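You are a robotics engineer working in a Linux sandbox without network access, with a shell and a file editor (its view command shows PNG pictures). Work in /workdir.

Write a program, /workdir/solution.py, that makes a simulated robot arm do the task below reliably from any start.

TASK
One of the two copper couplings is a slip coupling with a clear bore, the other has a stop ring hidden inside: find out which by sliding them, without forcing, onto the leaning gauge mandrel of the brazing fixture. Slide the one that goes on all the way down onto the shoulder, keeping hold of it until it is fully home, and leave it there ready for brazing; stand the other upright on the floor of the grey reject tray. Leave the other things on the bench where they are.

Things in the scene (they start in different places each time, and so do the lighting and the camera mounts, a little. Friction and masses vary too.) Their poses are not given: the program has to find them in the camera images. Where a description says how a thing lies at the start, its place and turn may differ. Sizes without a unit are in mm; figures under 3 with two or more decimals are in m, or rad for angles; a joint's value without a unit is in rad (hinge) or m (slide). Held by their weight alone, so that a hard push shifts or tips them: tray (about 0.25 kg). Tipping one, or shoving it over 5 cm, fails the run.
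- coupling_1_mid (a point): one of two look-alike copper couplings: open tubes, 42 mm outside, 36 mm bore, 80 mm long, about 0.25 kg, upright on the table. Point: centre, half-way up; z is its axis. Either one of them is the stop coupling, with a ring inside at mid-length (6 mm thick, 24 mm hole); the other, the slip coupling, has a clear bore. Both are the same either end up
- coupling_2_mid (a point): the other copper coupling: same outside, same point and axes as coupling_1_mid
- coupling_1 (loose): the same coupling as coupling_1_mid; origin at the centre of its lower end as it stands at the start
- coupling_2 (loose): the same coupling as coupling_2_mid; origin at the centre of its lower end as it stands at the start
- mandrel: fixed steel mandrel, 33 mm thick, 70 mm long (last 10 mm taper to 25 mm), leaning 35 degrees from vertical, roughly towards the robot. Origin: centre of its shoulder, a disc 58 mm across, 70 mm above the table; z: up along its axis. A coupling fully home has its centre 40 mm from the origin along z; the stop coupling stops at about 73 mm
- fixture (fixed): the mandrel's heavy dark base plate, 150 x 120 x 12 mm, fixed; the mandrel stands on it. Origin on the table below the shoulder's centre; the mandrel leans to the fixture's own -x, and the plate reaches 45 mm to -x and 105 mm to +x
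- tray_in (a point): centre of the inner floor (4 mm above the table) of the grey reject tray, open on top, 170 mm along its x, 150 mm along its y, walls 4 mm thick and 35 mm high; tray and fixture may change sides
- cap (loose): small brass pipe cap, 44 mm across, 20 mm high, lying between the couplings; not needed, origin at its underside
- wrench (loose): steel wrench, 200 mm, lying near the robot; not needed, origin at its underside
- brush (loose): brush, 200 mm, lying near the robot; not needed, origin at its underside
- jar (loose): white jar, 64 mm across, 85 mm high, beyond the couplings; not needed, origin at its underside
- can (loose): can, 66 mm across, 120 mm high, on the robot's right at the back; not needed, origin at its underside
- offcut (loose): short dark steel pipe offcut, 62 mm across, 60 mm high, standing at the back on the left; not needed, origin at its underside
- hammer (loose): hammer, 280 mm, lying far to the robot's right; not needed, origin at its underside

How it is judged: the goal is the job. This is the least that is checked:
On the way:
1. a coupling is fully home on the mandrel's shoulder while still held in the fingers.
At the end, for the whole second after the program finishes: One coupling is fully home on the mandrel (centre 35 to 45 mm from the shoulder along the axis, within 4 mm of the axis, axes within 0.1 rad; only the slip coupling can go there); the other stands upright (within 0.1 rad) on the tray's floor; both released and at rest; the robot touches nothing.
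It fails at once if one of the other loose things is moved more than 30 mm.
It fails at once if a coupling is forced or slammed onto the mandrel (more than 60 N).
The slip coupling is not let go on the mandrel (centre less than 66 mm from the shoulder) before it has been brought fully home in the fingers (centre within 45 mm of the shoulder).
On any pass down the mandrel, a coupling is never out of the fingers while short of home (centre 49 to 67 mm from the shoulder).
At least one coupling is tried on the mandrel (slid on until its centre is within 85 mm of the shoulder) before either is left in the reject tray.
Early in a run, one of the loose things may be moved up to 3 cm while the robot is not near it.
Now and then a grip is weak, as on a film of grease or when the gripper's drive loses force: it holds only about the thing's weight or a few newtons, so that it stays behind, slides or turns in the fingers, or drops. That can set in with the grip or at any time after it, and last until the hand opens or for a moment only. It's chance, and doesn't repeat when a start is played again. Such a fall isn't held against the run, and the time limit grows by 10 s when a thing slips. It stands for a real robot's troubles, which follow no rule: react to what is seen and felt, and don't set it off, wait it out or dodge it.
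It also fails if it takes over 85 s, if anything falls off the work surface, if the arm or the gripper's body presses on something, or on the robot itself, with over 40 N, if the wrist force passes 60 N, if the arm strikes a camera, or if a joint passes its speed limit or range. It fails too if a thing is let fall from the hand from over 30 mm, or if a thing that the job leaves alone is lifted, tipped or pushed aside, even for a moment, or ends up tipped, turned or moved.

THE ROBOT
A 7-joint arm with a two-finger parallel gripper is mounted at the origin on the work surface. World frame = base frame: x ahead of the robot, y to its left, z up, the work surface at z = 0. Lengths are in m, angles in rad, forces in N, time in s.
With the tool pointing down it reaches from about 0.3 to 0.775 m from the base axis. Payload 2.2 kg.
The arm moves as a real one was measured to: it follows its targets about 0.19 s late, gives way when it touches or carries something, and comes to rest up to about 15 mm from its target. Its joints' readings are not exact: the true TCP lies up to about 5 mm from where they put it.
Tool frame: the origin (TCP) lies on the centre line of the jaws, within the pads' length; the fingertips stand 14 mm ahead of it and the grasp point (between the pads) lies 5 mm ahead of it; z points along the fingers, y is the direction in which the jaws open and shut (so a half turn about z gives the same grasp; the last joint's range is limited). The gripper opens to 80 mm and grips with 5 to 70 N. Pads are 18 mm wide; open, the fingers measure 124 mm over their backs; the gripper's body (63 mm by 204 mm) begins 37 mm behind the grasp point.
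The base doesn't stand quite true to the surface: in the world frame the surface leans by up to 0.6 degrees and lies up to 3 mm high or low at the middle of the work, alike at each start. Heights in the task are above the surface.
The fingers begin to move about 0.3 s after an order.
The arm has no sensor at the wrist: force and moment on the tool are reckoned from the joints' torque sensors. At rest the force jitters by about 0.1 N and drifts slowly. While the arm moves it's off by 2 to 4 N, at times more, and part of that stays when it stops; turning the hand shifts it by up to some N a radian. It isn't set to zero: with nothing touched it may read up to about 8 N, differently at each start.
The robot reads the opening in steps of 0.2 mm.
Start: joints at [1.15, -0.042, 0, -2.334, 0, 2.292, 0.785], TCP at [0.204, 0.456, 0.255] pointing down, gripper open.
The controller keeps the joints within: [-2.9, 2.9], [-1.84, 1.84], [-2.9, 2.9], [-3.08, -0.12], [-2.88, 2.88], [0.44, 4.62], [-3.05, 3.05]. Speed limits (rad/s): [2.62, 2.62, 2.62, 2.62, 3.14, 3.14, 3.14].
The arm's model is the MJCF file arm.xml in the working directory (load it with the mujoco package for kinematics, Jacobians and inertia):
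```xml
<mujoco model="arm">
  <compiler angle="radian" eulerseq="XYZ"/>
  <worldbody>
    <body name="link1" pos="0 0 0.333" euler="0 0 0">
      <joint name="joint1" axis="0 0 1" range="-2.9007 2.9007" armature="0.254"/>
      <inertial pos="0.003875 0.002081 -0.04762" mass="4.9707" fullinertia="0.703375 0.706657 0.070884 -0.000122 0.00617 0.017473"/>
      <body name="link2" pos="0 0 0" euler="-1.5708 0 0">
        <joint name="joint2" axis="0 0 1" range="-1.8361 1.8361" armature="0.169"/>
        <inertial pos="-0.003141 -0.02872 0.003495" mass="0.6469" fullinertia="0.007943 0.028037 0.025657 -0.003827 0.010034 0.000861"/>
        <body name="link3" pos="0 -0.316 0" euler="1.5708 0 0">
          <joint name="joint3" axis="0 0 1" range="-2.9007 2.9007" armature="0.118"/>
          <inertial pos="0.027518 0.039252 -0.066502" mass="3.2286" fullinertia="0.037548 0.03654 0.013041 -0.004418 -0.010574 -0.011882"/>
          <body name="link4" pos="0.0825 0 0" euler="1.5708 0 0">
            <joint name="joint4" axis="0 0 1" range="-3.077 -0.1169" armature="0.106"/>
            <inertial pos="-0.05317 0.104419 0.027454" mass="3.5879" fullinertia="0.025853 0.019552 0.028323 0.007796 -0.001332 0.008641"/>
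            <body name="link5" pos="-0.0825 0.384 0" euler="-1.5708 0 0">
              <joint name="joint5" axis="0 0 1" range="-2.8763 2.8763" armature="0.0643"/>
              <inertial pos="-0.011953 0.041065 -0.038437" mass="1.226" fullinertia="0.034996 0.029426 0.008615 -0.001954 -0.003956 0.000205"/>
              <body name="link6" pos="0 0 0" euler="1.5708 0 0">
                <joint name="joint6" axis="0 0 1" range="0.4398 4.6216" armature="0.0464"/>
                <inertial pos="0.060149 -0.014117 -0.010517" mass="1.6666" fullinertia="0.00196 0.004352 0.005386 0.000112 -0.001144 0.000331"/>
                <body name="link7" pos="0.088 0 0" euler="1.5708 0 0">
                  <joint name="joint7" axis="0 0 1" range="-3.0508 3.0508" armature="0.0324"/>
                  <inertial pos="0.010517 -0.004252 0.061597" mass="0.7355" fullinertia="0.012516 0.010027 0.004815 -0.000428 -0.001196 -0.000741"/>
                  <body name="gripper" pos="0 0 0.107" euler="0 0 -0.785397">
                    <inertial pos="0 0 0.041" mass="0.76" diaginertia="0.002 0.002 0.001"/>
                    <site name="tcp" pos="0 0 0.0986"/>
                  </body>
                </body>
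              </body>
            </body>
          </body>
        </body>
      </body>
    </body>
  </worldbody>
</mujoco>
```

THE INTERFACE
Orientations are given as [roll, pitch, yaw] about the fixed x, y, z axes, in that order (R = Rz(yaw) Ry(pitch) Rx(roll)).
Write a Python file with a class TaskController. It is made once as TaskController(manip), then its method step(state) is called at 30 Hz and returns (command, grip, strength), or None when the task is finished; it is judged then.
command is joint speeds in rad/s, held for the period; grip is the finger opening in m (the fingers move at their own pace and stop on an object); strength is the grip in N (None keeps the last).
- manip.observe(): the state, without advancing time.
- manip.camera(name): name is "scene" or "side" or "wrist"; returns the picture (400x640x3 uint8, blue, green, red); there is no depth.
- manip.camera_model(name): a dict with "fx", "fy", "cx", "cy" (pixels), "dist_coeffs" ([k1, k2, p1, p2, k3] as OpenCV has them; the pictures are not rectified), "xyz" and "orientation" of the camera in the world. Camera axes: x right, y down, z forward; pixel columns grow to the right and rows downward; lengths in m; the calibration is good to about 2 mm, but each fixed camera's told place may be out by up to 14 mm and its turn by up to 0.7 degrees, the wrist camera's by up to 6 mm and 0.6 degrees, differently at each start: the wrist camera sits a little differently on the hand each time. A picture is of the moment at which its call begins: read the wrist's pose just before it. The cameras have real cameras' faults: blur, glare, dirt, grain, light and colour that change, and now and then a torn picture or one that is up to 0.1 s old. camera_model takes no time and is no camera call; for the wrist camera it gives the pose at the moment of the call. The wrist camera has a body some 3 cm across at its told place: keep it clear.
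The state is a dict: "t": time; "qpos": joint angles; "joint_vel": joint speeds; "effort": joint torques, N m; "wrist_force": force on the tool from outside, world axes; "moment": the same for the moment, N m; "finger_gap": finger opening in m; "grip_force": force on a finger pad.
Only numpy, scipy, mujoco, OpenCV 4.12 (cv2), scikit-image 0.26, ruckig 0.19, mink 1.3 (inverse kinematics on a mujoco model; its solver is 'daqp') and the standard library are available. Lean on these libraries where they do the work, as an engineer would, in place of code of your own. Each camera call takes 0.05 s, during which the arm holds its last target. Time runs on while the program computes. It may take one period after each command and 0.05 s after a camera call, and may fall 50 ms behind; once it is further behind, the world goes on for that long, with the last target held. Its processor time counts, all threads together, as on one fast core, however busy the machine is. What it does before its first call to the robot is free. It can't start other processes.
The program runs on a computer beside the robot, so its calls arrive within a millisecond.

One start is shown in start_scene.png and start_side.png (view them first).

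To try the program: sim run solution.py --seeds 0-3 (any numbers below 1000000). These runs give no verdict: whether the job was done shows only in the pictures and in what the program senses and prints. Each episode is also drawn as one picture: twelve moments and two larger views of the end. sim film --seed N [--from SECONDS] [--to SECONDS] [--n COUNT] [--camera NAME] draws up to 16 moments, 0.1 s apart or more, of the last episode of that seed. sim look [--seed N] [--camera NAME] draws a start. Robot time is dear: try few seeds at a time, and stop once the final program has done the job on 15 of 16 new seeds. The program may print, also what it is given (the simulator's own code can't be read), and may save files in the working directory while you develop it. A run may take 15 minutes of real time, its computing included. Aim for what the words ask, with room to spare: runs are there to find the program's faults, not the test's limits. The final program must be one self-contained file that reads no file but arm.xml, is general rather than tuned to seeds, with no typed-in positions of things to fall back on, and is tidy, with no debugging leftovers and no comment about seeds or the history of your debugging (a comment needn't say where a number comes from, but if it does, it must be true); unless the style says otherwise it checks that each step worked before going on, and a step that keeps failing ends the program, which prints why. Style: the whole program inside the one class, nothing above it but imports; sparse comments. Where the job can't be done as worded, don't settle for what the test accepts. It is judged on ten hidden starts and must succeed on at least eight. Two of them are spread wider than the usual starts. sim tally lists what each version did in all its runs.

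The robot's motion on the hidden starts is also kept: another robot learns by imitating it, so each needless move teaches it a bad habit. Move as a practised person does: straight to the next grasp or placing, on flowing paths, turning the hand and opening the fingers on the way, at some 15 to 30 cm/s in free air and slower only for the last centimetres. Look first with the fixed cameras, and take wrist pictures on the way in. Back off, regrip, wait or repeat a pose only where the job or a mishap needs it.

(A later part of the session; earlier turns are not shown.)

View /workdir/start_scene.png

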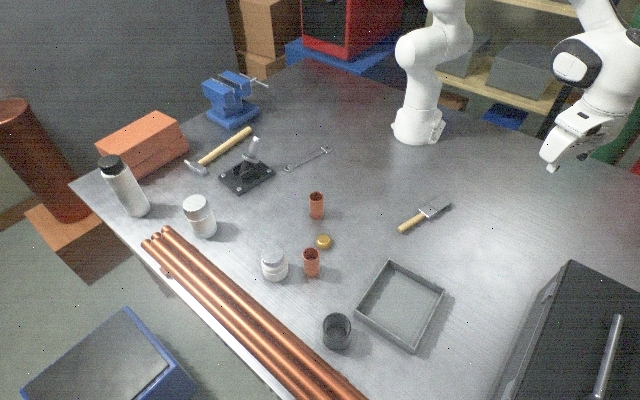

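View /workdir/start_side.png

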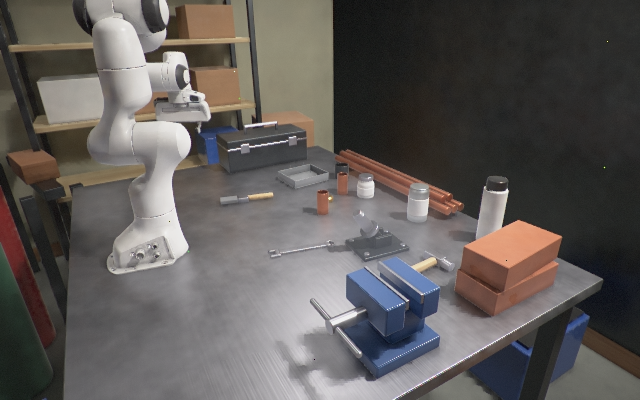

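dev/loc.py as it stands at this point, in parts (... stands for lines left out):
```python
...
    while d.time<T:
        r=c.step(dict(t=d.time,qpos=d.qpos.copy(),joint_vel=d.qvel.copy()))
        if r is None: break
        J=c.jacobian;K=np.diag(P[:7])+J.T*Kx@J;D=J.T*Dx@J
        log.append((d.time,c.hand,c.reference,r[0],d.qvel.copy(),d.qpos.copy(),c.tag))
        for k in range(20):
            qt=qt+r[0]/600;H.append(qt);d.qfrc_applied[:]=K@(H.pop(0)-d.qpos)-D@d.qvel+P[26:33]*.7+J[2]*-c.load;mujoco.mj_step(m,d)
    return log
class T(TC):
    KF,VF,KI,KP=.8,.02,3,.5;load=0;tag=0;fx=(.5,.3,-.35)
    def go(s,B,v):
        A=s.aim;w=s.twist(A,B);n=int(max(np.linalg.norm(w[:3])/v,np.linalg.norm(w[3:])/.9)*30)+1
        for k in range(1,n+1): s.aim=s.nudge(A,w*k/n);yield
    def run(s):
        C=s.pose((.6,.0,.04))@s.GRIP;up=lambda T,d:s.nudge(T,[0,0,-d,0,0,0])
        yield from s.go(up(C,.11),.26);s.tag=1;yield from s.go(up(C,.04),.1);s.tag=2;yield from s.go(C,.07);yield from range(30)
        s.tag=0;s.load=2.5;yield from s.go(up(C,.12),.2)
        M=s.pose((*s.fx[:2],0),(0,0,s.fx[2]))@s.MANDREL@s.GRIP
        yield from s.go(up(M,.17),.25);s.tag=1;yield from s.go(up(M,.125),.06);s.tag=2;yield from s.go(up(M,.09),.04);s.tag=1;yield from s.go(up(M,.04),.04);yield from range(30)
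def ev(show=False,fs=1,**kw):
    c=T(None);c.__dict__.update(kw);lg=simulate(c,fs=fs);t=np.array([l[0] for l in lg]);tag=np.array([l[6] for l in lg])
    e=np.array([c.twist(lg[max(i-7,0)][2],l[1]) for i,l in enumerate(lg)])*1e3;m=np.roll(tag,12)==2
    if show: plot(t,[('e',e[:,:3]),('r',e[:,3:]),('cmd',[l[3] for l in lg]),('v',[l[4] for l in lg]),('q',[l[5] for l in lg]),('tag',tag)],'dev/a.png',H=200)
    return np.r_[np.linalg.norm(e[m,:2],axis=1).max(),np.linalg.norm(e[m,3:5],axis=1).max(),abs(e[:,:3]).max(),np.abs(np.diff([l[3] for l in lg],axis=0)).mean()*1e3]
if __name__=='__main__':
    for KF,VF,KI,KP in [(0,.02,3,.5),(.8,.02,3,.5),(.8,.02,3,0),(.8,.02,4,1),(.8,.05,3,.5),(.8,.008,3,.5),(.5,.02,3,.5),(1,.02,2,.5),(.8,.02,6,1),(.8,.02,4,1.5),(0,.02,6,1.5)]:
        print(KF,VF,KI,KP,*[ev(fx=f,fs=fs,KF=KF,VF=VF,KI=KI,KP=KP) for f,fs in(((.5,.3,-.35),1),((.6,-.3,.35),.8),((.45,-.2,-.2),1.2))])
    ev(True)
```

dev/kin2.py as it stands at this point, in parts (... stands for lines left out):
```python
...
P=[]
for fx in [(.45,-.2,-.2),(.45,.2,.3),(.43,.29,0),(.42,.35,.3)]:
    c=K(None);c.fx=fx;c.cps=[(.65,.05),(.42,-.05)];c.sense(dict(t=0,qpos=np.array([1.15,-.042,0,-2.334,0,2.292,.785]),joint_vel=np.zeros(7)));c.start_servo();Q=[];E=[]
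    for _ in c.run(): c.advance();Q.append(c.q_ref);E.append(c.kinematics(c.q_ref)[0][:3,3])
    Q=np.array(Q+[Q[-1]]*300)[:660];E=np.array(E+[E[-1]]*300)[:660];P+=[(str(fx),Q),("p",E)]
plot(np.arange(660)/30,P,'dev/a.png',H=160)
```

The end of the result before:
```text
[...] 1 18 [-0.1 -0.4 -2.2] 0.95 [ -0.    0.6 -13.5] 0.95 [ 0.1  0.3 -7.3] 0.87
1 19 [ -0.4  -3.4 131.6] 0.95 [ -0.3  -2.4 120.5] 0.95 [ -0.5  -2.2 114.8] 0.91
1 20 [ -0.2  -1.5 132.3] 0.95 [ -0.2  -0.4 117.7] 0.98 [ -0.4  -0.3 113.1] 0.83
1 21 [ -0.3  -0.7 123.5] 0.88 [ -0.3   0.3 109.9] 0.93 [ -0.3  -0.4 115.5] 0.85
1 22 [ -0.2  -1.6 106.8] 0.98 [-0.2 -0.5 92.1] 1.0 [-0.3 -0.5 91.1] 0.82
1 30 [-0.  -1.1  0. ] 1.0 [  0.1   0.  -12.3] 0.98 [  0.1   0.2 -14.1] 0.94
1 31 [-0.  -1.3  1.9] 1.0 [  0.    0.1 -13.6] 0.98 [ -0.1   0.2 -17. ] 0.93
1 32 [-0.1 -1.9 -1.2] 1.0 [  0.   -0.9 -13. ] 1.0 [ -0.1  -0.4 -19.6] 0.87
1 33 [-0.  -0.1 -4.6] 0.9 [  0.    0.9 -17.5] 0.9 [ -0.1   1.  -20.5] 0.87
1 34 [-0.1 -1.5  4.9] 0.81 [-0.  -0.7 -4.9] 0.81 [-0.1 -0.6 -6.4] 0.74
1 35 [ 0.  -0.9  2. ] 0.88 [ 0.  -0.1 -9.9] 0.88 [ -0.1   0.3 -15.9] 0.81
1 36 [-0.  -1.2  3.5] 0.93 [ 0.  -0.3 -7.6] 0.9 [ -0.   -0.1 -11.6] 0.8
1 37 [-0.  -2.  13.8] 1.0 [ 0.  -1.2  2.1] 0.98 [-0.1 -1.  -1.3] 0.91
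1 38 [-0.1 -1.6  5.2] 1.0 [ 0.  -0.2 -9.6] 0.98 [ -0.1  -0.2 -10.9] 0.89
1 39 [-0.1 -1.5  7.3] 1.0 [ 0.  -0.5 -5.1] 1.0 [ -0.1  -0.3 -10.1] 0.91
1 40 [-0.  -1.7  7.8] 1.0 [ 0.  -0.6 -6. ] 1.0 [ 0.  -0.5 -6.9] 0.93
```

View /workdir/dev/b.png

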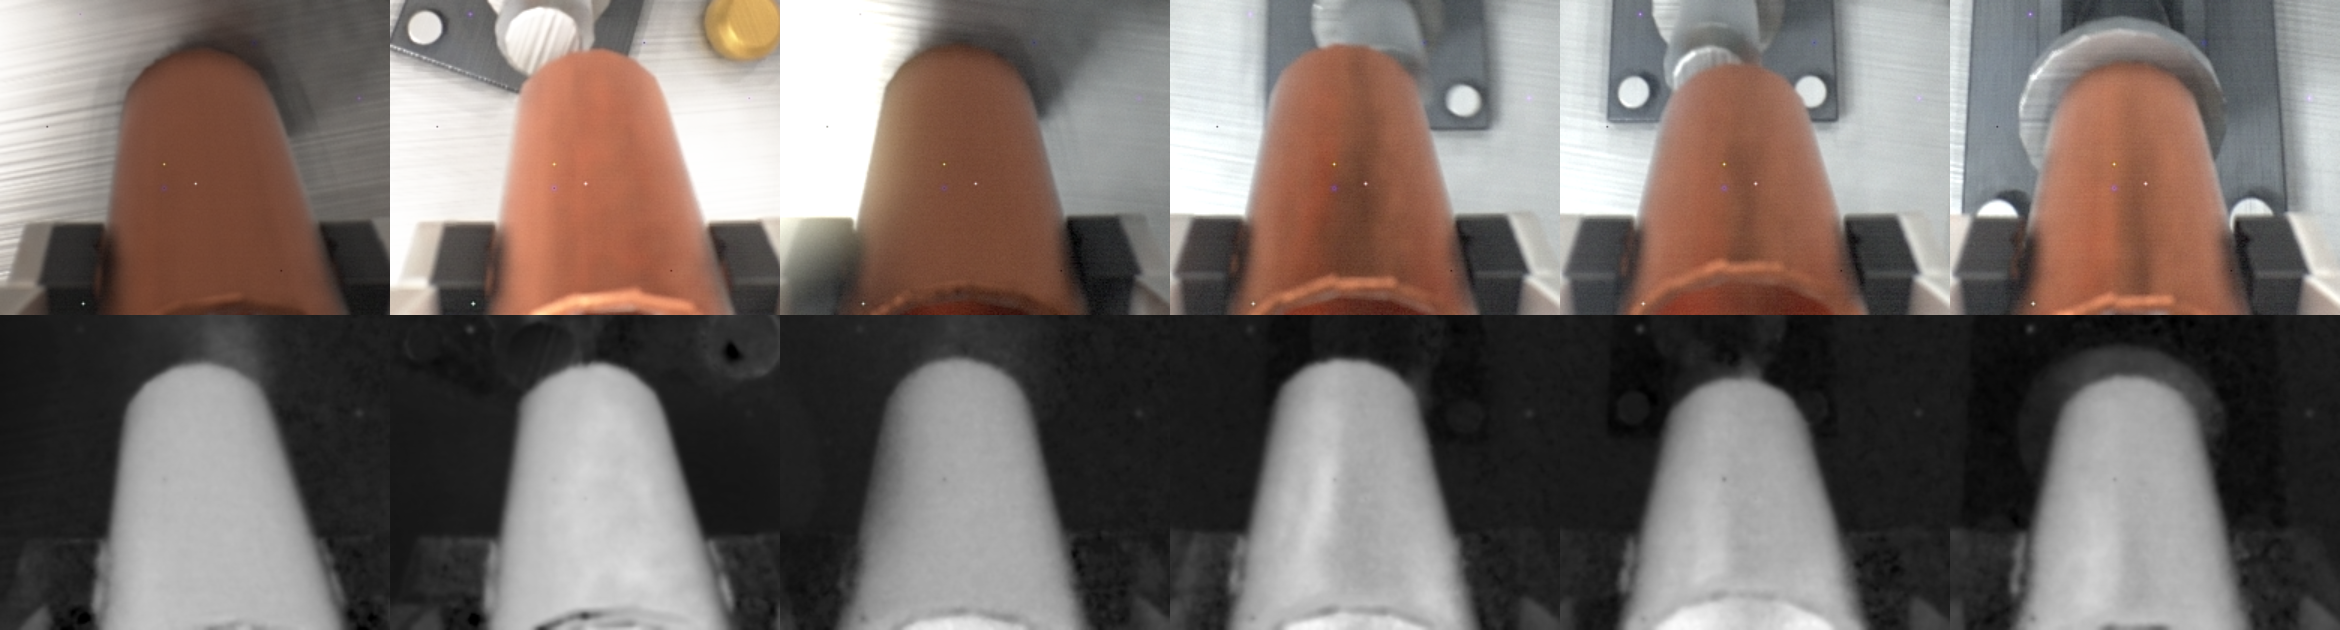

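```bash
cd /workdir; python - <<'E'
t=open('solution.py').read()
def sub(a,b,new):
    global t
    i=t.index(a);j=t.index(b,i);t=t[:i]+new+t[j:]
sub("    DT, LAG","    # Edges of an open",'''    DT, LAG = 1 / 30, 0.2
    RADIUS, LENGTH = 0.021, 0.080
    LEAN = np.radians(35)
    # A coupling's centre from the shoulder: fully home, on its stop ring, and at the mandrel's tip.
    HOME, STOP, TIP = 0.040, 0.073, 0.110
    OPEN, GRIP_FORCE = 0.066, 60.0
    CELL = 0.003
    TURNS = np.linspace(-1.6, 1.6, 33)
    # The arm's impedance and joint friction, fitted to its motion in free air.
    JOINT_STIFFNESS, TOOL_STIFFNESS = np.array([65, 44, 76, 16, 65, 79, 10]), np.repeat([400, 19], 3)
    JOINT_DAMPING, TOOL_DAMPING = np.array([8.7, 8.4, 9, 4.6, 6.8, 8.9, 1.2]), np.repeat([30, 2.3], 3)
    FRICTION = np.array([1.2, 0.9, 1.1, 0.7, 1.4, 1.7, 0.3])
''')
sub("    class Mishap","    def facing",'''    class Mishap(Exception):
        """The coupling is not where it should be, in the hand or out of it."""

    def __init__(self, manip):
        cv2.setNumThreads(1)
        self.manip = manip
        self.model = mujoco.MjModel.from_xml_path("arm.xml")
        self.data = mujoco.MjData(self.model)
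        self.configuration = mink.Configuration(self.model)
        self.tool_task = mink.FrameTask("tcp", "site", position_cost=1.0, orientation_cost=0.3)
        self.limits = [mink.ConfigurationLimit(self.model, min_distance_from_limits=0.06)]
        self.MANDREL = self.pose((0, 0, 0.07), (0, -self.LEAN, 0))
        self.GRIP = self.pose((0, 0, 0.024), (np.pi, 0, 0))
        self.smoothing = np.hanning(17)[1:-1] / np.hanning(17).sum()
        self.grid = np.stack(np.meshgrid(np.arange(0.25, 0.85, self.CELL), np.arange(-0.55, 0.58, self.CELL), 0,
                                         indexing="ij"), -1)[:, :, 0]
        self.opening, self.firm, self.slipped = 0.08, True, False
        self.held = self.watch = None
        self.next_look = 0.0
        self.job = self.run()

    def step(self, state):
        self.sense(state)
        while True:
            try:
                next(self.job)
            except StopIteration:
                return None
            except RuntimeError as reason:
                print(f"Stopped: {reason}.")
                return None
            self.advance()
            if self.clock > self.now + self.DT / 2:
                return self.servo(), self.opening, self.GRIP_FORCE

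    # ---- the job ----

    def run(self):
        self.survey()
        self.start_servo()
        for coupling, other in (self.couplings, self.couplings[::-1]):
            self.coupling, self.other = coupling, other
            for attempt in range(5):
                try:
                    if attempt:
                        yield from self.recover()
                    yield from self.handle()
                    break
                except self.Mishap as mishap:
                    print(f"{self.now:.1f} s: {mishap}.")
            else:
                raise RuntimeError("a coupling can't be kept in hand")
        yield from self.wait(0.6)
        print("Done: the slip coupling is home and the stop coupling stands in the tray.")

    def handle(self):
        coupling, other = self.coupling, self.other
        if self.held is None:
            if (coupling.stops or other.seated) and self.stands_in_tray(coupling.pose):
                return
            if coupling.pose[2, 2] < 0.5:
                yield from self.pick()
                yield from self.set_down(coupling.origin)
            yield from self.pick()
        if not coupling.stops and not other.seated:
            depth = yield from self.gauge()
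            if depth < self.HOME + 0.008:
                yield from self.release(0.08)
                coupling.seated = True
                return
            if other.stops:
                raise RuntimeError("neither coupling goes home")
            coupling.stops = True
            if self.slipped:
                yield from self.take_from_mandrel(self.STOP)
            yield from self.withdraw()
        yield from self.set_down(self.tray_floor())

    def tray_floor(self):
        """Where a coupling is to stand in the tray; the scene camera's error is taken from the fixture."""
        error = self.fixture.pose[:2, 3] - self.fixture.origin[:2, 3]
        return self.pose([*error, 0.004 + self.LENGTH / 2]) @ self.tray

    def stands_in_tray(self, pose):
        return pose[2, 2] > 0.995 and (np.abs(self.twist(self.tray_floor(), pose)[:3]) < [0.068, 0.058, 0.012]).all()

    def pick(self):
        coupling, lying = self.coupling, self.coupling.pose[2, 2] < 0.5
        if lying:
            options = [(pitch, self.pose(rpy=(end, 0, 0)) @ self.pose((0.004, 0, 0.026), (np.pi, pitch, 0)))
                       for end in (0, np.pi) for pitch in (0.8, 1.0)]
        else:
            yaw = np.arctan2(coupling.pose[1, 3], coupling.pose[0, 3])
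            options = [(0.3 * abs(turn), self.pose(rpy=(0, 0, yaw + turn)) @ self.GRIP) for turn in self.TURNS]
        hover = 0.16 if lying else 0.11
        grip, posture = self.plan(self.level(coupling.pose), options, [0, 0, hover])

        def above(height):
            return self.pose((0, 0, height)) @ self.level(coupling.pose) @ grip

        coupling.fixes, coupling.sure, self.watch = [], False, self.look_at_coupling
        yield from self.cross(lambda: above(hover), posture)
        self.opening = self.OPEN
        yield from self.travel(lambda: above(0.055), 0.11)
        yield from self.until(lambda: coupling.sure, self.Mishap("the coupling isn't seen where it was"),
                              lambda: above(0.055))
        yield from self.travel(lambda: above(0), 0.09)
        self.watch, free = None, self.state["wrist_force"][2]
        yield from self.until(lambda: self.hand[2, 3] < self.aim[2, 3] + 0.014
                              or self.state["wrist_force"][2] > free + 12, self.Mishap("the grasp is out of reach"))
        if self.hand[2, 3] > self.aim[2, 3] + 0.014:
            raise self.Mishap("the hand is blocked above the coupling")
        yield from self.close(grip)
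        lifted = self.pose((0, 0, hover)) @ self.aim
        yield from self.travel(lambda: lifted, 0.2)

    def close(self, grip):
        self.opening = 0.0
        yield from self.until(lambda: self.state["finger_gap"] < 0.045 and self.state["grip_force"] > 2
                              or self.state["finger_gap"] < 0.036, self.Mishap("the fingers don't close"))
        if self.state["finger_gap"] < 0.036:
            raise self.Mishap("the fingers closed on nothing")
        self.held, self.slipped = np.linalg.inv(grip), False
        self.held[:3, 3] = self.twist(self.hand, self.coupling.pose)[:3] * [1, 0, 1]
        self.held = self.held @ self.pose(rpy=(0, 0, np.arctan2(-self.held[1, 0], self.held[1, 1]) + np.pi))
        self.watch, self.next_look = self.look_at_held, self.now + 0.8

    def axis(self, depth):
        return self.fixture.pose @ self.MANDREL @ self.pose((0, 0, depth)) @ self.roll

    def on_axis(self, depth):
        return self.axis(depth) @ np.linalg.inv(self.held)

    def offset(self):
        """The held coupling's centre in the mandrel's frame."""
        return self.twist(self.fixture.pose @ self.MANDREL, self.hand @ self.held)[:3]

    def gauge(self):
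        """Slide the held coupling onto the mandrel until it is home or on its ring; returns its depth."""
        home = self.fixture.pose @ self.MANDREL @ self.pose((0, 0, self.HOME))
        options = [(0.3 * abs(turn), self.pose(rpy=(0, 0, turn)) @ self.GRIP) for turn in self.TURNS]
        grip, posture = self.plan(home, options, home[:3, 2] * self.TIP)
        self.roll, self.watch = grip @ np.linalg.inv(self.GRIP), self.look_at_fixture
        self.fixture.fixes, self.fixture.sure = [], False
        yield from self.cross(lambda: self.on_axis(self.TIP + 0.04), posture)
        for _ in range(4):
            yield from self.travel(lambda: self.on_axis(self.TIP + 0.014), 0.045)
            yield from self.until(lambda: self.fixture.sure and np.hypot(*self.offset()[:2]) < 0.004,
                                  RuntimeError("the coupling can't be lined up with the mandrel"),
                                  lambda: self.on_axis(self.TIP + 0.014), 5)
            depth = yield from self.slide_on()
            if abs(depth - self.HOME) < 0.008 or abs(depth - self.STOP) < 0.009:
                return depth
            print(f"{self.now:.1f} s: caught {depth * 1000:.0f} mm from the shoulder, backing off.")
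            yield from self.withdraw()
            self.fixture.fixes, self.fixture.sure, self.watch = [], False, self.look_at_fixture
        raise RuntimeError("the coupling keeps catching on the mandrel")

    def slide_on(self):
        axis = (self.fixture.pose @ self.MANDREL)[:3, 2]
        free, pushes = deque(maxlen=12), deque([0], 3)
        for aim in np.arange(self.TIP + 0.014, self.HOME - 0.06, -0.045 * self.DT):
            depth, force = self.offset()[2], self.state["wrist_force"] @ axis
            if depth > self.TIP + 0.005 or not free:
                free.append(force)
            if depth < self.TIP + 0.01:
                self.watch = None
            if depth < self.TIP - 0.012:
                self.firm = False
            pushes.append(force - np.median(free))
            expected = min(abs(depth - self.HOME), abs(depth - self.STOP), abs(depth - self.TIP)) < 0.007
            if min(pushes) > (7 if expected else 13) and abs(self.velocity[:3] @ axis) < 0.012:
                break
            self.aim_at(self.on_axis(aim))
            yield from self.period()
        self.watch = None
        self.ease_off(self.on_axis(self.offset()[2]))
        if not any(self.measure_held(self.picture("wrist")) for _ in range(3)):
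            print(f"{self.now:.1f} s: the held coupling isn't seen; going by feel.")
        return self.offset()[2]

    def withdraw(self):
        self.watch, self.next_look = self.look_at_held, self.now + 0.8
        clear, away = self.on_axis(self.TIP + 0.005), self.on_axis(self.TIP + 0.04)
        yield from self.travel(lambda: clear, 0.09)
        yield from self.travel(lambda: away, 0.11)
        self.firm = True

    def set_down(self, spot):
        yaw = np.arctan2(spot[1, 3], spot[0, 3])
        spot, tilted = self.pose(spot[:3, 3], (0, 0, yaw)), self.held[2, 2] > -0.85
        turns = np.linspace(-np.pi, np.pi, 13) if tilted else self.TURNS
        options = [(0.3 * abs(turn), self.pose(rpy=(0, 0, turn)) @ np.linalg.inv(self.held)) for turn in turns]
        hover = 0.15 if tilted else 0.1
        grip, posture = self.plan(spot, options, [0, 0, hover])
        spot = spot @ grip @ self.held

        def above(height):
            return spot @ self.pose((0, 0, height)) @ np.linalg.inv(self.held)

        self.watch = self.look_at_held
        yield from self.cross(lambda: above(hover), posture)
        yield from self.travel(lambda: above(0.015), 0.14)
        free, pushes = deque(maxlen=8), deque([0], 2)
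        for aim in np.arange(0.015, -0.045, -0.035 * self.DT):
            height, force = self.twist(spot, self.hand @ self.held)[2], self.state["wrist_force"][2]
            if height > 0.01 or not free:
                free.append(force)
            else:
                self.watch, self.firm = None, False
            pushes.append(force - np.median(free))
            if min(pushes) > 4.5 and abs(self.velocity[2]) < 0.01:
                break
            self.aim_at(above(aim))
            yield from self.period()
        self.ease_off(above(height))
        self.measure_held(self.picture("wrist"))
        if abs(self.twist(spot, self.hand @ self.held)[2]) > 0.018:
            raise RuntimeError("the coupling doesn't come to rest on its base")
        yield from self.release(0.11)

    def open(self):
        self.held, self.watch, self.opening = None, None, self.OPEN
        yield from self.until(lambda: self.state["finger_gap"] > 0.052, RuntimeError("the fingers don't open"))
        self.firm = True

    def release(self, retreat):
        """Let go, draw back along the coupling's axis and see that it has stayed."""
        left = self.coupling.pose = self.hand @ self.held
        yield from self.open()
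        clear = self.pose(left[:3, 2] * retreat) @ self.aim
        yield from self.travel(lambda: clear, 0.16)
        for _ in range(3):
            pose, seen = self.fit(self.picture("wrist"), "copper", self.coupling_outline, left,
                                  [0.004, 0.004, 0.004, 0.05, 0.05, 1e-4], 18)
            moved = self.twist(left, pose)
            if seen > 0.5 and np.linalg.norm(moved[:3]) < 0.012 and np.linalg.norm(moved[3:]) < 0.2:
                return
            yield from self.wait(0.15)
        raise self.Mishap("the coupling hasn't stayed where it was left")

    # ---- mishaps ----

    def recover(self):
        """Leave the coupling either in the hand or located on the bench."""
        coupling = self.coupling
        if self.held is not None and self.state["finger_gap"] > 0.034:
            yield from self.set_down(coupling.origin)
            return
        place = coupling.pose if self.held is None else self.hand @ self.held
        if np.linalg.norm(self.velocity[:3]) < 0.12:
            self.ease_off(self.hand)
        yield from self.open()
        at_mandrel = self.roll is not None and np.linalg.norm(self.twist(self.axis(0.1), place)[:3]) < 0.1
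        if at_mandrel and self.hand[2, 2] > -0.95 and not self.other.seated:
            height = np.clip(self.twist(self.axis(0), self.aim)[2] - self.GRIP[2, 3], 0.05, 0.15)
            yield from self.travel(lambda: self.axis(height) @ self.GRIP, 0.12)
            yield from self.travel(lambda: self.axis(0.15) @ self.GRIP, 0.12)
            yield from self.wait(0.6)
            depth = self.find_on_mandrel()
            if depth:
                yield from self.take_from_mandrel(depth)
                yield from self.withdraw()
                return
        raised = self.pose((0, 0, max(0.19 - self.aim[2, 3], 0))) @ self.aim
        yield from self.travel(lambda: raised, 0.2)
        yield from self.wait(0.6)
        for shift in (0.06, -0.08, None):
            found = self.search(self.picture(name) for name in ("wrist", "scene", "side"))
            if found is not None:
                coupling.pose = found
                return
            if shift:
                yaw, radius = np.arctan2(place[1, 3], place[0, 3]), np.hypot(*place[:2, 3])
                view = self.pose(rpy=(0, 0, yaw)) @ self.pose((np.clip(radius + shift, 0.4, 0.7), 0, 0.3))
                grip, posture = self.plan(view, [(0, self.GRIP)], [0, 0, 0])
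                yield from self.cross(lambda: view @ grip, posture)
                yield from self.wait(0.6)
        raise RuntimeError("the dropped coupling can't be found")

    def take_from_mandrel(self, depth):
        yield from self.open()
        self.coupling.pose = self.axis(depth)
        yield from self.travel(lambda: self.axis(depth) @ self.GRIP, 0.07)
        yield from self.wait(0.4)
        self.firm = False
        yield from self.close(self.GRIP)

    def find_on_mandrel(self):
        for _ in range(2):
            view = self.picture("wrist")
            for depth in (self.STOP, self.HOME):
                pose, seen = self.fit(view, "copper", self.coupling_outline, self.axis(depth),
                                      [0.002, 0.002, 0.004, 0.03, 0.03, 1e-4], 12)
                if seen > 0.6 and np.linalg.norm(self.twist(self.axis(depth), pose)[:3]) < 0.01:
                    return depth
        return None

    def search(self, views):
        """The loose coupling, standing or lying, from the first view that shows it."""
        for view in views:
            mask = (view.copper > 0.13).astype(np.uint8)
            _, _, stats, centres = cv2.connectedComponentsWithStats(cv2.morphologyEx(mask, cv2.MORPH_OPEN, None))
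            fits, lens = [(None, 0.6)], view.lens
            for area, (u, v) in zip(stats[1:, cv2.CC_STAT_AREA], centres[1:]):
                ray = view.pose[:3, :3] @ [(u - lens["cx"]) / lens["fx"], (v - lens["cy"]) / lens["fy"], 1]
                distance = (0.03 - view.pose[2, 3]) / ray[2]
                x, y, _ = view.pose[:3, 3] + distance * ray
                size = area * (distance / lens["fx"]) ** 2 / (2 * self.RADIUS * self.LENGTH)
                if distance < 0 or not 0.3 < size < 3.5 or not 0.25 < np.hypot(x, y) < 0.85:
                    continue
                guesses = [self.pose((x, y, 0), (0, -np.pi / 2, yaw)) for yaw in np.arange(6) * np.pi / 6]
                fits += [self.fit_resting(view, guess, 30) for guess in guesses + [self.pose((x, y, 0))]]
            apart = [f for f in fits if f[0] is None or not self.is_other(view, f[0])]
            pose, _ = max(apart, key=lambda f: f[1])
            if pose is not None:
                return pose
        return None

    def is_other(self, view, pose):
        rays = [p[:3, 3] - view.pose[:3, 3] for p in (pose, self.other.pose)]
        return np.linalg.norm(np.cross(rays[0] / np.linalg.norm(rays[0]), rays[1])) < 0.04

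    # ---- moves ----

    def period(self):
        if self.held is not None and self.state["finger_gap"] < 0.034:
            raise self.Mishap("the coupling has left the fingers")
        if np.linalg.norm(self.state["wrist_force"]) > 45:
            raise RuntimeError("the hand has run into something")
        if self.watch and self.now >= self.next_look:
            self.watch()
        yield

    def wait(self, seconds):
        for _ in range(round(seconds / self.DT)):
            yield from self.period()

    def until(self, condition, failure, goal=None, seconds=2.0):
        deadline = self.now + seconds
        while not condition():
            if self.now > deadline:
                raise failure
            if goal:
                self.aim_at(goal())
            yield from self.period()

    def travel(self, goal, speed):
        """Move straight to a goal that may be corrected on the way."""
        start = self.aim
        way = self.twist(start, goal())
        steps = int(max(np.linalg.norm(way[:3]) / speed, np.linalg.norm(way[3:])) / self.DT) + 1
        for share in np.arange(1, steps + 1) / steps:
            self.aim_at(self.nudge(start, share * self.twist(start, goal())))
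            yield from self.period()

    def cross(self, goal, posture):
        """Cross the bench to a planned posture: straight if the hand stays upright, else on the joints' own arc."""
        start, q, balls = self.aim, self.q_aim, self.obstacles()
        first, last = self.kinematics(q)[0], self.kinematics(posture)[0]
        way, upright = self.twist(first, last), max(first[2, 2], last[2, 2]) < -0.99

        def path(share, arch):
            straight, swung = self.nudge(first, share * way), self.kinematics(q + share * (posture - q))[0]
            swung[2, 3] = max(swung[2, 3], straight[2, 3])
            if upright:
                swung[:3, 3] = straight[:3, 3]
            swung[2, 3] += arch * (1 - (2 * share - 1) ** 4)
            return self.nudge(start, share * self.twist(start, goal())) @ np.linalg.inv(straight) @ swung

        for arch in np.arange(0, 0.07, 0.015):
            poses = [path(share, arch) for share in np.linspace(0, 1, 9)]
            if min(self.clearance(pose, balls) for pose in poses[1:-1]) > 0.02:
                break
        length = 8 * np.linalg.norm(np.diff([pose[:3, 3] for pose in poses], axis=0), axis=1).max()
        steps = int(max(length / 0.28, np.abs(posture - q).max() / 1.2) / self.DT) + 1
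        for share in np.arange(1, steps + 1) / steps:
            self.aim = path(share, arch)
            self.q_aim = self.reach(self.aim, self.reach(self.aim, q + share * (posture - q), 3e-3), 3e-3)
            yield from self.period()

    def ease_off(self, pose):
        """Drop the rest of a push and come back to the given pose."""
        for _ in range(3):
            self.aim_at(pose)
        self.aims.extend(np.linspace(self.q_ref, self.q_aim, len(self.aims) + 8)[:len(self.aims)] * 0 + self.q_ref)

''')
t=t.replace("np.linspace(self.q_ref, self.q_aim, len(self.aims) + 8)[:len(self.aims)] * 0 + self.q_ref","[self.q_ref] * len(self.aims)")
t=t.replace("self.held = self.watch = None\n        self.next_look","self.held = self.watch = self.roll = None\n        self.next_look")
sub("    def facing","    def solve",'''    # ---- planning ----

''')
sub("    def solve","    # ---- wrist camera",'''    def solve(self, goal, near, guess, weight):
        """A posture for the goal, free to turn about the tool's axis, near another and clear of the limits."""
        low, high = self.model.jnt_range.T

        def cost(q):
            crowded = np.maximum(q - high + 0.15, 0) + np.maximum(low + 0.15 - q, 0)
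            return np.r_[self.twist(goal, self.kinematics(q)[0]) * [100, 100, 100, 40, 40, 2],
                         weight * (q - near), q * [0, 0, 0.6, 0, 0.2, 0, 0], 5 * crowded[:6], max(q[5] - 3, 0)]

        return least_squares(cost, guess, method="lm", xtol=3e-3, ftol=3e-3)

    def route(self, hand, back):
        """Postures for the standoff and for the goal, or nothing if they are out of reach."""
        routes = []
        for bend in (0, -1.2, 1.2) if hand[2, 2] > -0.99 else (0,):
            guess = [np.arctan2(hand[1, 3], hand[0, 3]), 0.2, 0, -2.3, bend, 2.6, 0.8 - bend]
            first = self.solve(self.pose(back) @ hand, self.q_aim, guess, 0.4)
            last = self.solve(hand, first.x, first.x, 1.0)
            if max(np.linalg.norm(first.fun[:5]), np.linalg.norm(last.fun[:5])) < 0.6:
                routes.append((first.cost + last.cost, np.array([first.x, last.x])))
        return min(routes, key=lambda route: route[0])[1] if routes else None

    def plan(self, frame, options, back):
        """Of the priced hand poses in the frame, the cheapest that is clear and in reach, and its standoff posture."""
        balls, routes = self.obstacles(), {}
        for _, grip in sorted(options, key=lambda o: o[0] + 100 * max(0.025 - self.clearance(frame @ o[1], balls), 0)):
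            hand = frame @ grip
            line = tuple(hand[:3, 2:].round(3).ravel())
            if line not in routes:
                routes[line] = self.route(hand, back)
            if routes[line] is not None:
                postures = routes[line].copy()
                postures[:, 6] -= [self.twist(hand, self.kinematics(q)[0])[5] for q in postures]
                postures[:, 6] = (postures[:, 6] + np.pi) % (2 * np.pi) - np.pi
                if np.abs(postures[:, 6]).max() < 2.65 and abs(postures[0, 6] - postures[1, 6]) < 1.5:
                    return grip, postures[0]
        raise RuntimeError("no posture of the arm reaches there")

    def obstacles(self):
        """The mandrel, the other coupling, the tray's walls and the can, as balls: centre and radius."""
        mandrel = self.fixture.pose @ self.MANDREL
        balls = [[*self.apply(mandrel, np.array([0, 0, z])), r] for z, r in ((-0.04, 0.035), (0, 0.029), (0.056, 0.018))]
        balls += [[*self.apply(self.other.pose, np.array([0, 0, z])), 0.025] for z in (-0.015, 0.022)]
        for a, b in itertools.product(np.linspace(-1, 1, 7), (-1, 1)):
            walls = np.array([[0.087 * a, 0.077 * b, -0.02], [0.087 * b, 0.077 * a, -0.02]])
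            balls += [[*point, 0.012] for point in self.apply(self.tray_floor(), walls)]
        return np.array(balls + self.can)

    def clearance(self, hand, balls):
        """The least gap from the hand's body, fingers, camera and load to the balls."""
        boxes = [(hand, (0, 0, -0.072), (0.032, 0.102, 0.04)), (hand, (0, 0, -0.01), (0.011, 0.055, 0.024)),
                 (hand, (0.07, 0, -0.08), (0.034, 0.02, 0.02))]
        if self.held is not None:
            boxes.append((hand @ self.held, (0, 0, 0), (0.018, 0.018, 0.04)))
        gaps = [np.linalg.norm((np.abs(self.apply(np.linalg.inv(frame), balls[:, :3]) - centre) - half).clip(0), axis=1)
                for frame, centre, half in boxes]
        return (np.array(gaps) - balls[:, 3]).min()

''')
# the load is meant to touch its goal, so plan() leaves it out
t=t.replace("def clearance(self, hand, balls):","def clearance(self, hand, balls, load=None):").replace("        if self.held is not None:\n            boxes.append((hand @ self.held,","        if load is not None:\n            boxes.append((hand @ load,").replace("self.clearance(pose, balls) for","self.clearance(pose, balls, self.held) for")
sub("    def look_at_coupling","    # ---- fixed cameras",'''    def level(self, pose):
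        """A resting coupling's frame: z up if it stands, x up if it lies."""
        if pose[2, 2] > 0.5:
            return self.pose(pose[:3, 3])
        return self.pose(pose[:3, 3], (0, -np.pi / 2, np.arctan2(-pose[1, 2], -pose[0, 2])))

    def fit_resting(self, view, guess, reach):
        guess, stands = self.level(guess), guess[2, 2] > 0.5
        guess[2, 3] = self.LENGTH / 2 if stands else self.RADIUS + 0.002
        sigma = [0.03, 0.03, 0.005, 0.004, 0.004, 1e-4] if stands else [0.005, 0.03, 0.03, 0.3, 0.04, 1e-4]
        return self.fit(view, "copper", self.coupling_outline, guess, sigma, reach)

    def look_at_coupling(self):
        coupling = self.coupling
        if self.in_view(coupling.pose, 0.34):
            view, self.next_look = self.picture("wrist"), self.now + 0.25
            pose, seen = self.fit_resting(view, coupling.pose, 30 if coupling.sure else 84)
            if seen > 0.55 and not self.is_other(view, pose):
                self.update(coupling, pose, 0.006)

    def measure_held(self, view):
        """Follow the coupling if it has slid or turned between the pads; false if it isn't seen."""
        pivot = self.pose((0, 0, self.apply(np.linalg.inv(self.held), np.array([0, 0, 0.005]))[2]))
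        guess, z = view.hand @ self.held @ pivot, pivot[2, 3]

        def attempt(sigma, reach, starts):
            return self.fit(view, "copper", lambda eye: self.cylinder(eye, 0.0209, -0.04 - z, 0.04 - z, 1, 18, 22),
                            guess, sigma, reach, starts,
                            lambda p: self.apply(np.linalg.inv(view.hand), p)[:, 2] < 0.016 * -self.held[2, 2])

        pose, seen = attempt([0.001, 0.001, 0.008, 0.004, 0.15, 1e-4], 9, np.zeros((1, 6)))
        if seen < 0.75:
            starts = [(0, 0, slide, 0, pitch, 0) for slide in (-0.02, -0.01, 0, 0.01)
                      for pitch in np.arange(-0.6, 0.7, 0.15)]
            pose, seen = max((pose, seen), attempt([0.002, 0.001, 0.02, 0.004, 0.5, 1e-4], 6, starts),
                             key=lambda f: f[1])
        moved = self.twist(guess, pose)
        if seen > 0.65 and (abs(moved[2]) > 0.004 or abs(moved[4]) > 0.05):
            self.held, self.slipped = np.linalg.inv(view.hand) @ pose @ np.linalg.inv(pivot), True
            print(f"{self.now:.1f} s: the coupling has slid {-moved[2] * 1000:.0f} mm "
                  f"and turned {moved[4]:.2f} rad in the fingers.")
        return seen > 0.65

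    def look_at_held(self):
        self.next_look = self.now + 0.7
        self.measure_held(self.picture("wrist"))

    def look_at_fixture(self):
        near = np.hypot(*self.offset()[:2]) < 0.06
        view, self.next_look = self.picture("wrist"), self.now + (0.2 if near else 0.5)
        self.measure_held(view)
        if self.held[2, 2] > -0.96 or self.held[2, 3] > 0.038:
            raise self.Mishap("the coupling sits too badly in the fingers to be gauged")
        if not self.in_view(self.fixture.pose @ self.pose((0.03, 0, 0.02)), 0.45):
            return
        guess = self.pose(self.fixture.pose[:3, 3] * [1, 1, 0], (0, 0, self.twist(np.eye(4), self.fixture.pose)[5]))
        starts = np.outer([0] if self.fixture.fixes else [-0.08, 0, 0.08], [0, 0, 0, 0, 0, 1])
        pose, seen = self.fit(view, "grey", self.fixture_outline, guess, [0.02, 0.02, 0.005, 0.007, 0.007, 0.06],
                              24 if self.fixture.sure else 45, starts,
                              lambda p: self.hidden(p, view.pose[:3, 3], view.hand @ self.held, 0.023, -0.042, 0.04))
        if seen > 0.5:
            self.update(self.fixture, pose, 0.004)

''')
sub("        self.fixture = SimpleNamespace","    def overhead",'''        couplings.sort(key=lambda c: np.linalg.norm(c[:2, 3] - self.hand[:2, 3]))
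        self.fixture, *self.couplings = (SimpleNamespace(pose=pose, origin=pose, fixes=[], sure=False, stops=False,
                                                         seated=False) for pose in (fixture, *couplings))
        self.can = self.find_can(scene)
        self.sense(self.manip.observe())

''')
sub("    def servo","    # ---- geometry",'''    def servo(self):
        """Joint speeds that follow the reference; when not firm, the arm is left to give way."""
        times, angles = map(np.array, zip(*self.history))
        after, at, before, due = (np.array([np.interp(t, times, a) for a in angles.T]) for t in
                                  self.now + np.array([-1, -3, -5, -self.LAG / self.DT]) * self.DT)
        rate, spurt = (after - before) / (4 * self.DT), (after - 2 * at + before) / (2 * self.DT) ** 2
        J, inertia = self.kinematics(at)[1], np.zeros(7)
        mujoco.mj_forward(self.model, self.data)
        mujoco.mj_mulM(self.model, self.data, inertia, spurt)
        torque = (inertia + self.JOINT_DAMPING * rate + J.T @ (self.TOOL_DAMPING * (J @ rate))
                  + self.FRICTION * np.tanh(rate / 0.02))
        boost = np.linalg.solve(np.diag(self.JOINT_STIFFNESS) + J.T * self.TOOL_STIFFNESS @ J, torque)
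        if self.firm:
            error = due - self.state["qpos"]
            self.trim = np.clip(self.trim + 2.2 * self.DT * error, -0.06, 0.06)
            boost += 0.35 * error
        command = np.clip(rate + 0.4 * (at + self.trim + boost - self.q_sent - rate * self.DT) / self.DT, -2.1, 2.1)
        self.q_sent = self.q_sent + command * self.DT
        return command

''')
t=t.replace("self.q_rate, self.trim, self.boost = np.zeros((3, 7))","self.trim = np.zeros(7)")
t=t.replace('''        self.q_rate = np.clip((self.smoothing @ self.aims - self.q_ref) / self.DT, -1.8, 1.8)
        self.q_ref = self.q_ref + self.q_rate * self.DT
''','''        self.q_ref = self.q_ref + np.clip(self.smoothing @ self.aims - self.q_ref, -1.7 * self.DT, 1.7 * self.DT)
''').replace("self.hand, self.jacobian = self.kinematics(state[\"qpos\"])\n        self.velocity = self.jacobian @","self.hand, jacobian = self.kinematics(state[\"qpos\"])\n        self.velocity = jacobian @")
open('solution.py','w').write(t)
E
cd dev; python - <<'E'
t=open('loc.py').read();t=t[:t.index('class T(')].replace("J=c.jacobian","J=fk(d.qpos)[2]").replace("c.reference","c.kinematics(c.q_ref)[0]")
t+='''
class T(TC):
    load=0;tag=0;fx=(.5,.3,-.35)
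    def run(s):
        from types import SimpleNamespace as N
        s.start_servo();p=s.pose((*s.fx[:2],0),(0,0,s.fx[2]));s.fixture=N(pose=p,origin=p);s.tray=s.pose((.5,-s.fx[1],0));s.can=[];s.other=N(pose=s.pose((.7,.1,.04)))
        op=[(0.3*abs(t),s.pose(rpy=(0,0,t))@s.GRIP) for t in s.TURNS]
        C=s.pose((.6,.0,.04));g,po=s.plan(C,op,[0,0,.11]);up=lambda T,d:(lambda:T@s.pose((0,0,d))@g)
        yield from s.cross(up(C,.11),po);s.tag=1;yield from s.travel(up(C,.055),.11);s.tag=2;yield from s.travel(up(C,0),.09);yield from range(30)
        s.tag=0;s.load=2.5;yield from s.travel(up(C,.11),.2)
        M=p@s.MANDREL;g,po=s.plan(up(M,.04)()@np.linalg.inv(g),op,M[:3,2]*.11)
        yield from s.cross(up(M,.15),po);s.tag=1;yield from s.travel(up(M,.124),.045);s.tag=2;yield from s.travel(up(M,.09),.045);s.tag=1;yield from s.travel(up(M,.04),.045);yield from range(30)
def ev(show=False,fs=1,**kw):
    c=T(None);c.__dict__.update(kw);lg=simulate(c,fs=fs);t=np.array([l[0] for l in lg]);tag=np.array([l[6] for l in lg]);n=round(c.LAG*30)+1
    e=np.array([c.twist(lg[max(i-n,0)][2],l[1]) for i,l in enumerate(lg)])*1e3;m=np.roll(tag,12)==2
    if show: plot(t,[('e',e[:,:3]),('r',e[:,3:]),('cmd',[l[3] for l in lg]),('v',[l[4] for l in lg])],'dev/a.png',H=200)
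    return np.r_[np.linalg.norm(e[m,:2],axis=1).max(),np.linalg.norm(e[m,3:5],axis=1).max(),abs(e[:,:3]).max(),np.abs(np.diff([l[3] for l in lg],axis=0)).mean()*1e3]
if __name__=='__main__':
    for LAG in (.167,.2,.233): print(LAG,*[ev(fx=f,fs=fs,LAG=LAG) for f,fs in(((.5,.3,-.35),1),((.6,-.3,.35),.8),((.45,-.2,-.2),1.2))])
    ev(True)
'''
open('loc.py','w').write(t)
E
OMP_NUM_THREADS=1 python loc.py
```

```text
Traceback (most recent call last):
  File "/workdir/dev/loc.py", line 36, in <module>
    for LAG in (.167,.2,.233): print(LAG,*[ev(fx=f,fs=fs,LAG=LAG) for f,fs in(((.5,.3,-.35),1),((.6,-.3,.35),.8),((.45,-.2,-.2),1.2))])
                                           ~~^^^^^^^^^^^^^^^^^^^^
  File "/workdir/dev/loc.py", line 31, in ev
    c=T(None);c.__dict__.update(kw);lg=simulate(c,fs=fs);t=np.array([l[0] for l in lg]);tag=np.array([l[6] for l in lg]);n=round(c.LAG*30)+1
                                       ~~~~~~~~^^^^^^^^^
  File "/workdir/dev/loc.py", line 11, in simulate
    r=c.step(dict(t=d.time,qpos=d.qpos.copy(),joint_vel=d.qvel.copy()))
  File "/workdir/solution.py", line 58, in step
    next(self.job)
    ~~~~^^^^^^^^^^
  File "/workdir/dev/loc.py", line 26, in run
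    yield from s.cross(up(C,.11),po);s.tag=1;yield from s.travel(up(C,.055),.11);s.tag=2;yield from s.travel(up(C,0),.09);yield from range(30)
    ^^^^^^^^^^^^^^^^^^^^^^^^^^^^^^^^
  File "/workdir/solution.py", line 412, in cross
    yield from self.period()
  File "/workdir/solution.py", line 361, in period
    if np.linalg.norm(self.state["wrist_force"]) > 45:
                      ~~~~~~~~~~^^^^^^^^^^^^^^^
KeyError: 'wrist_force'
```

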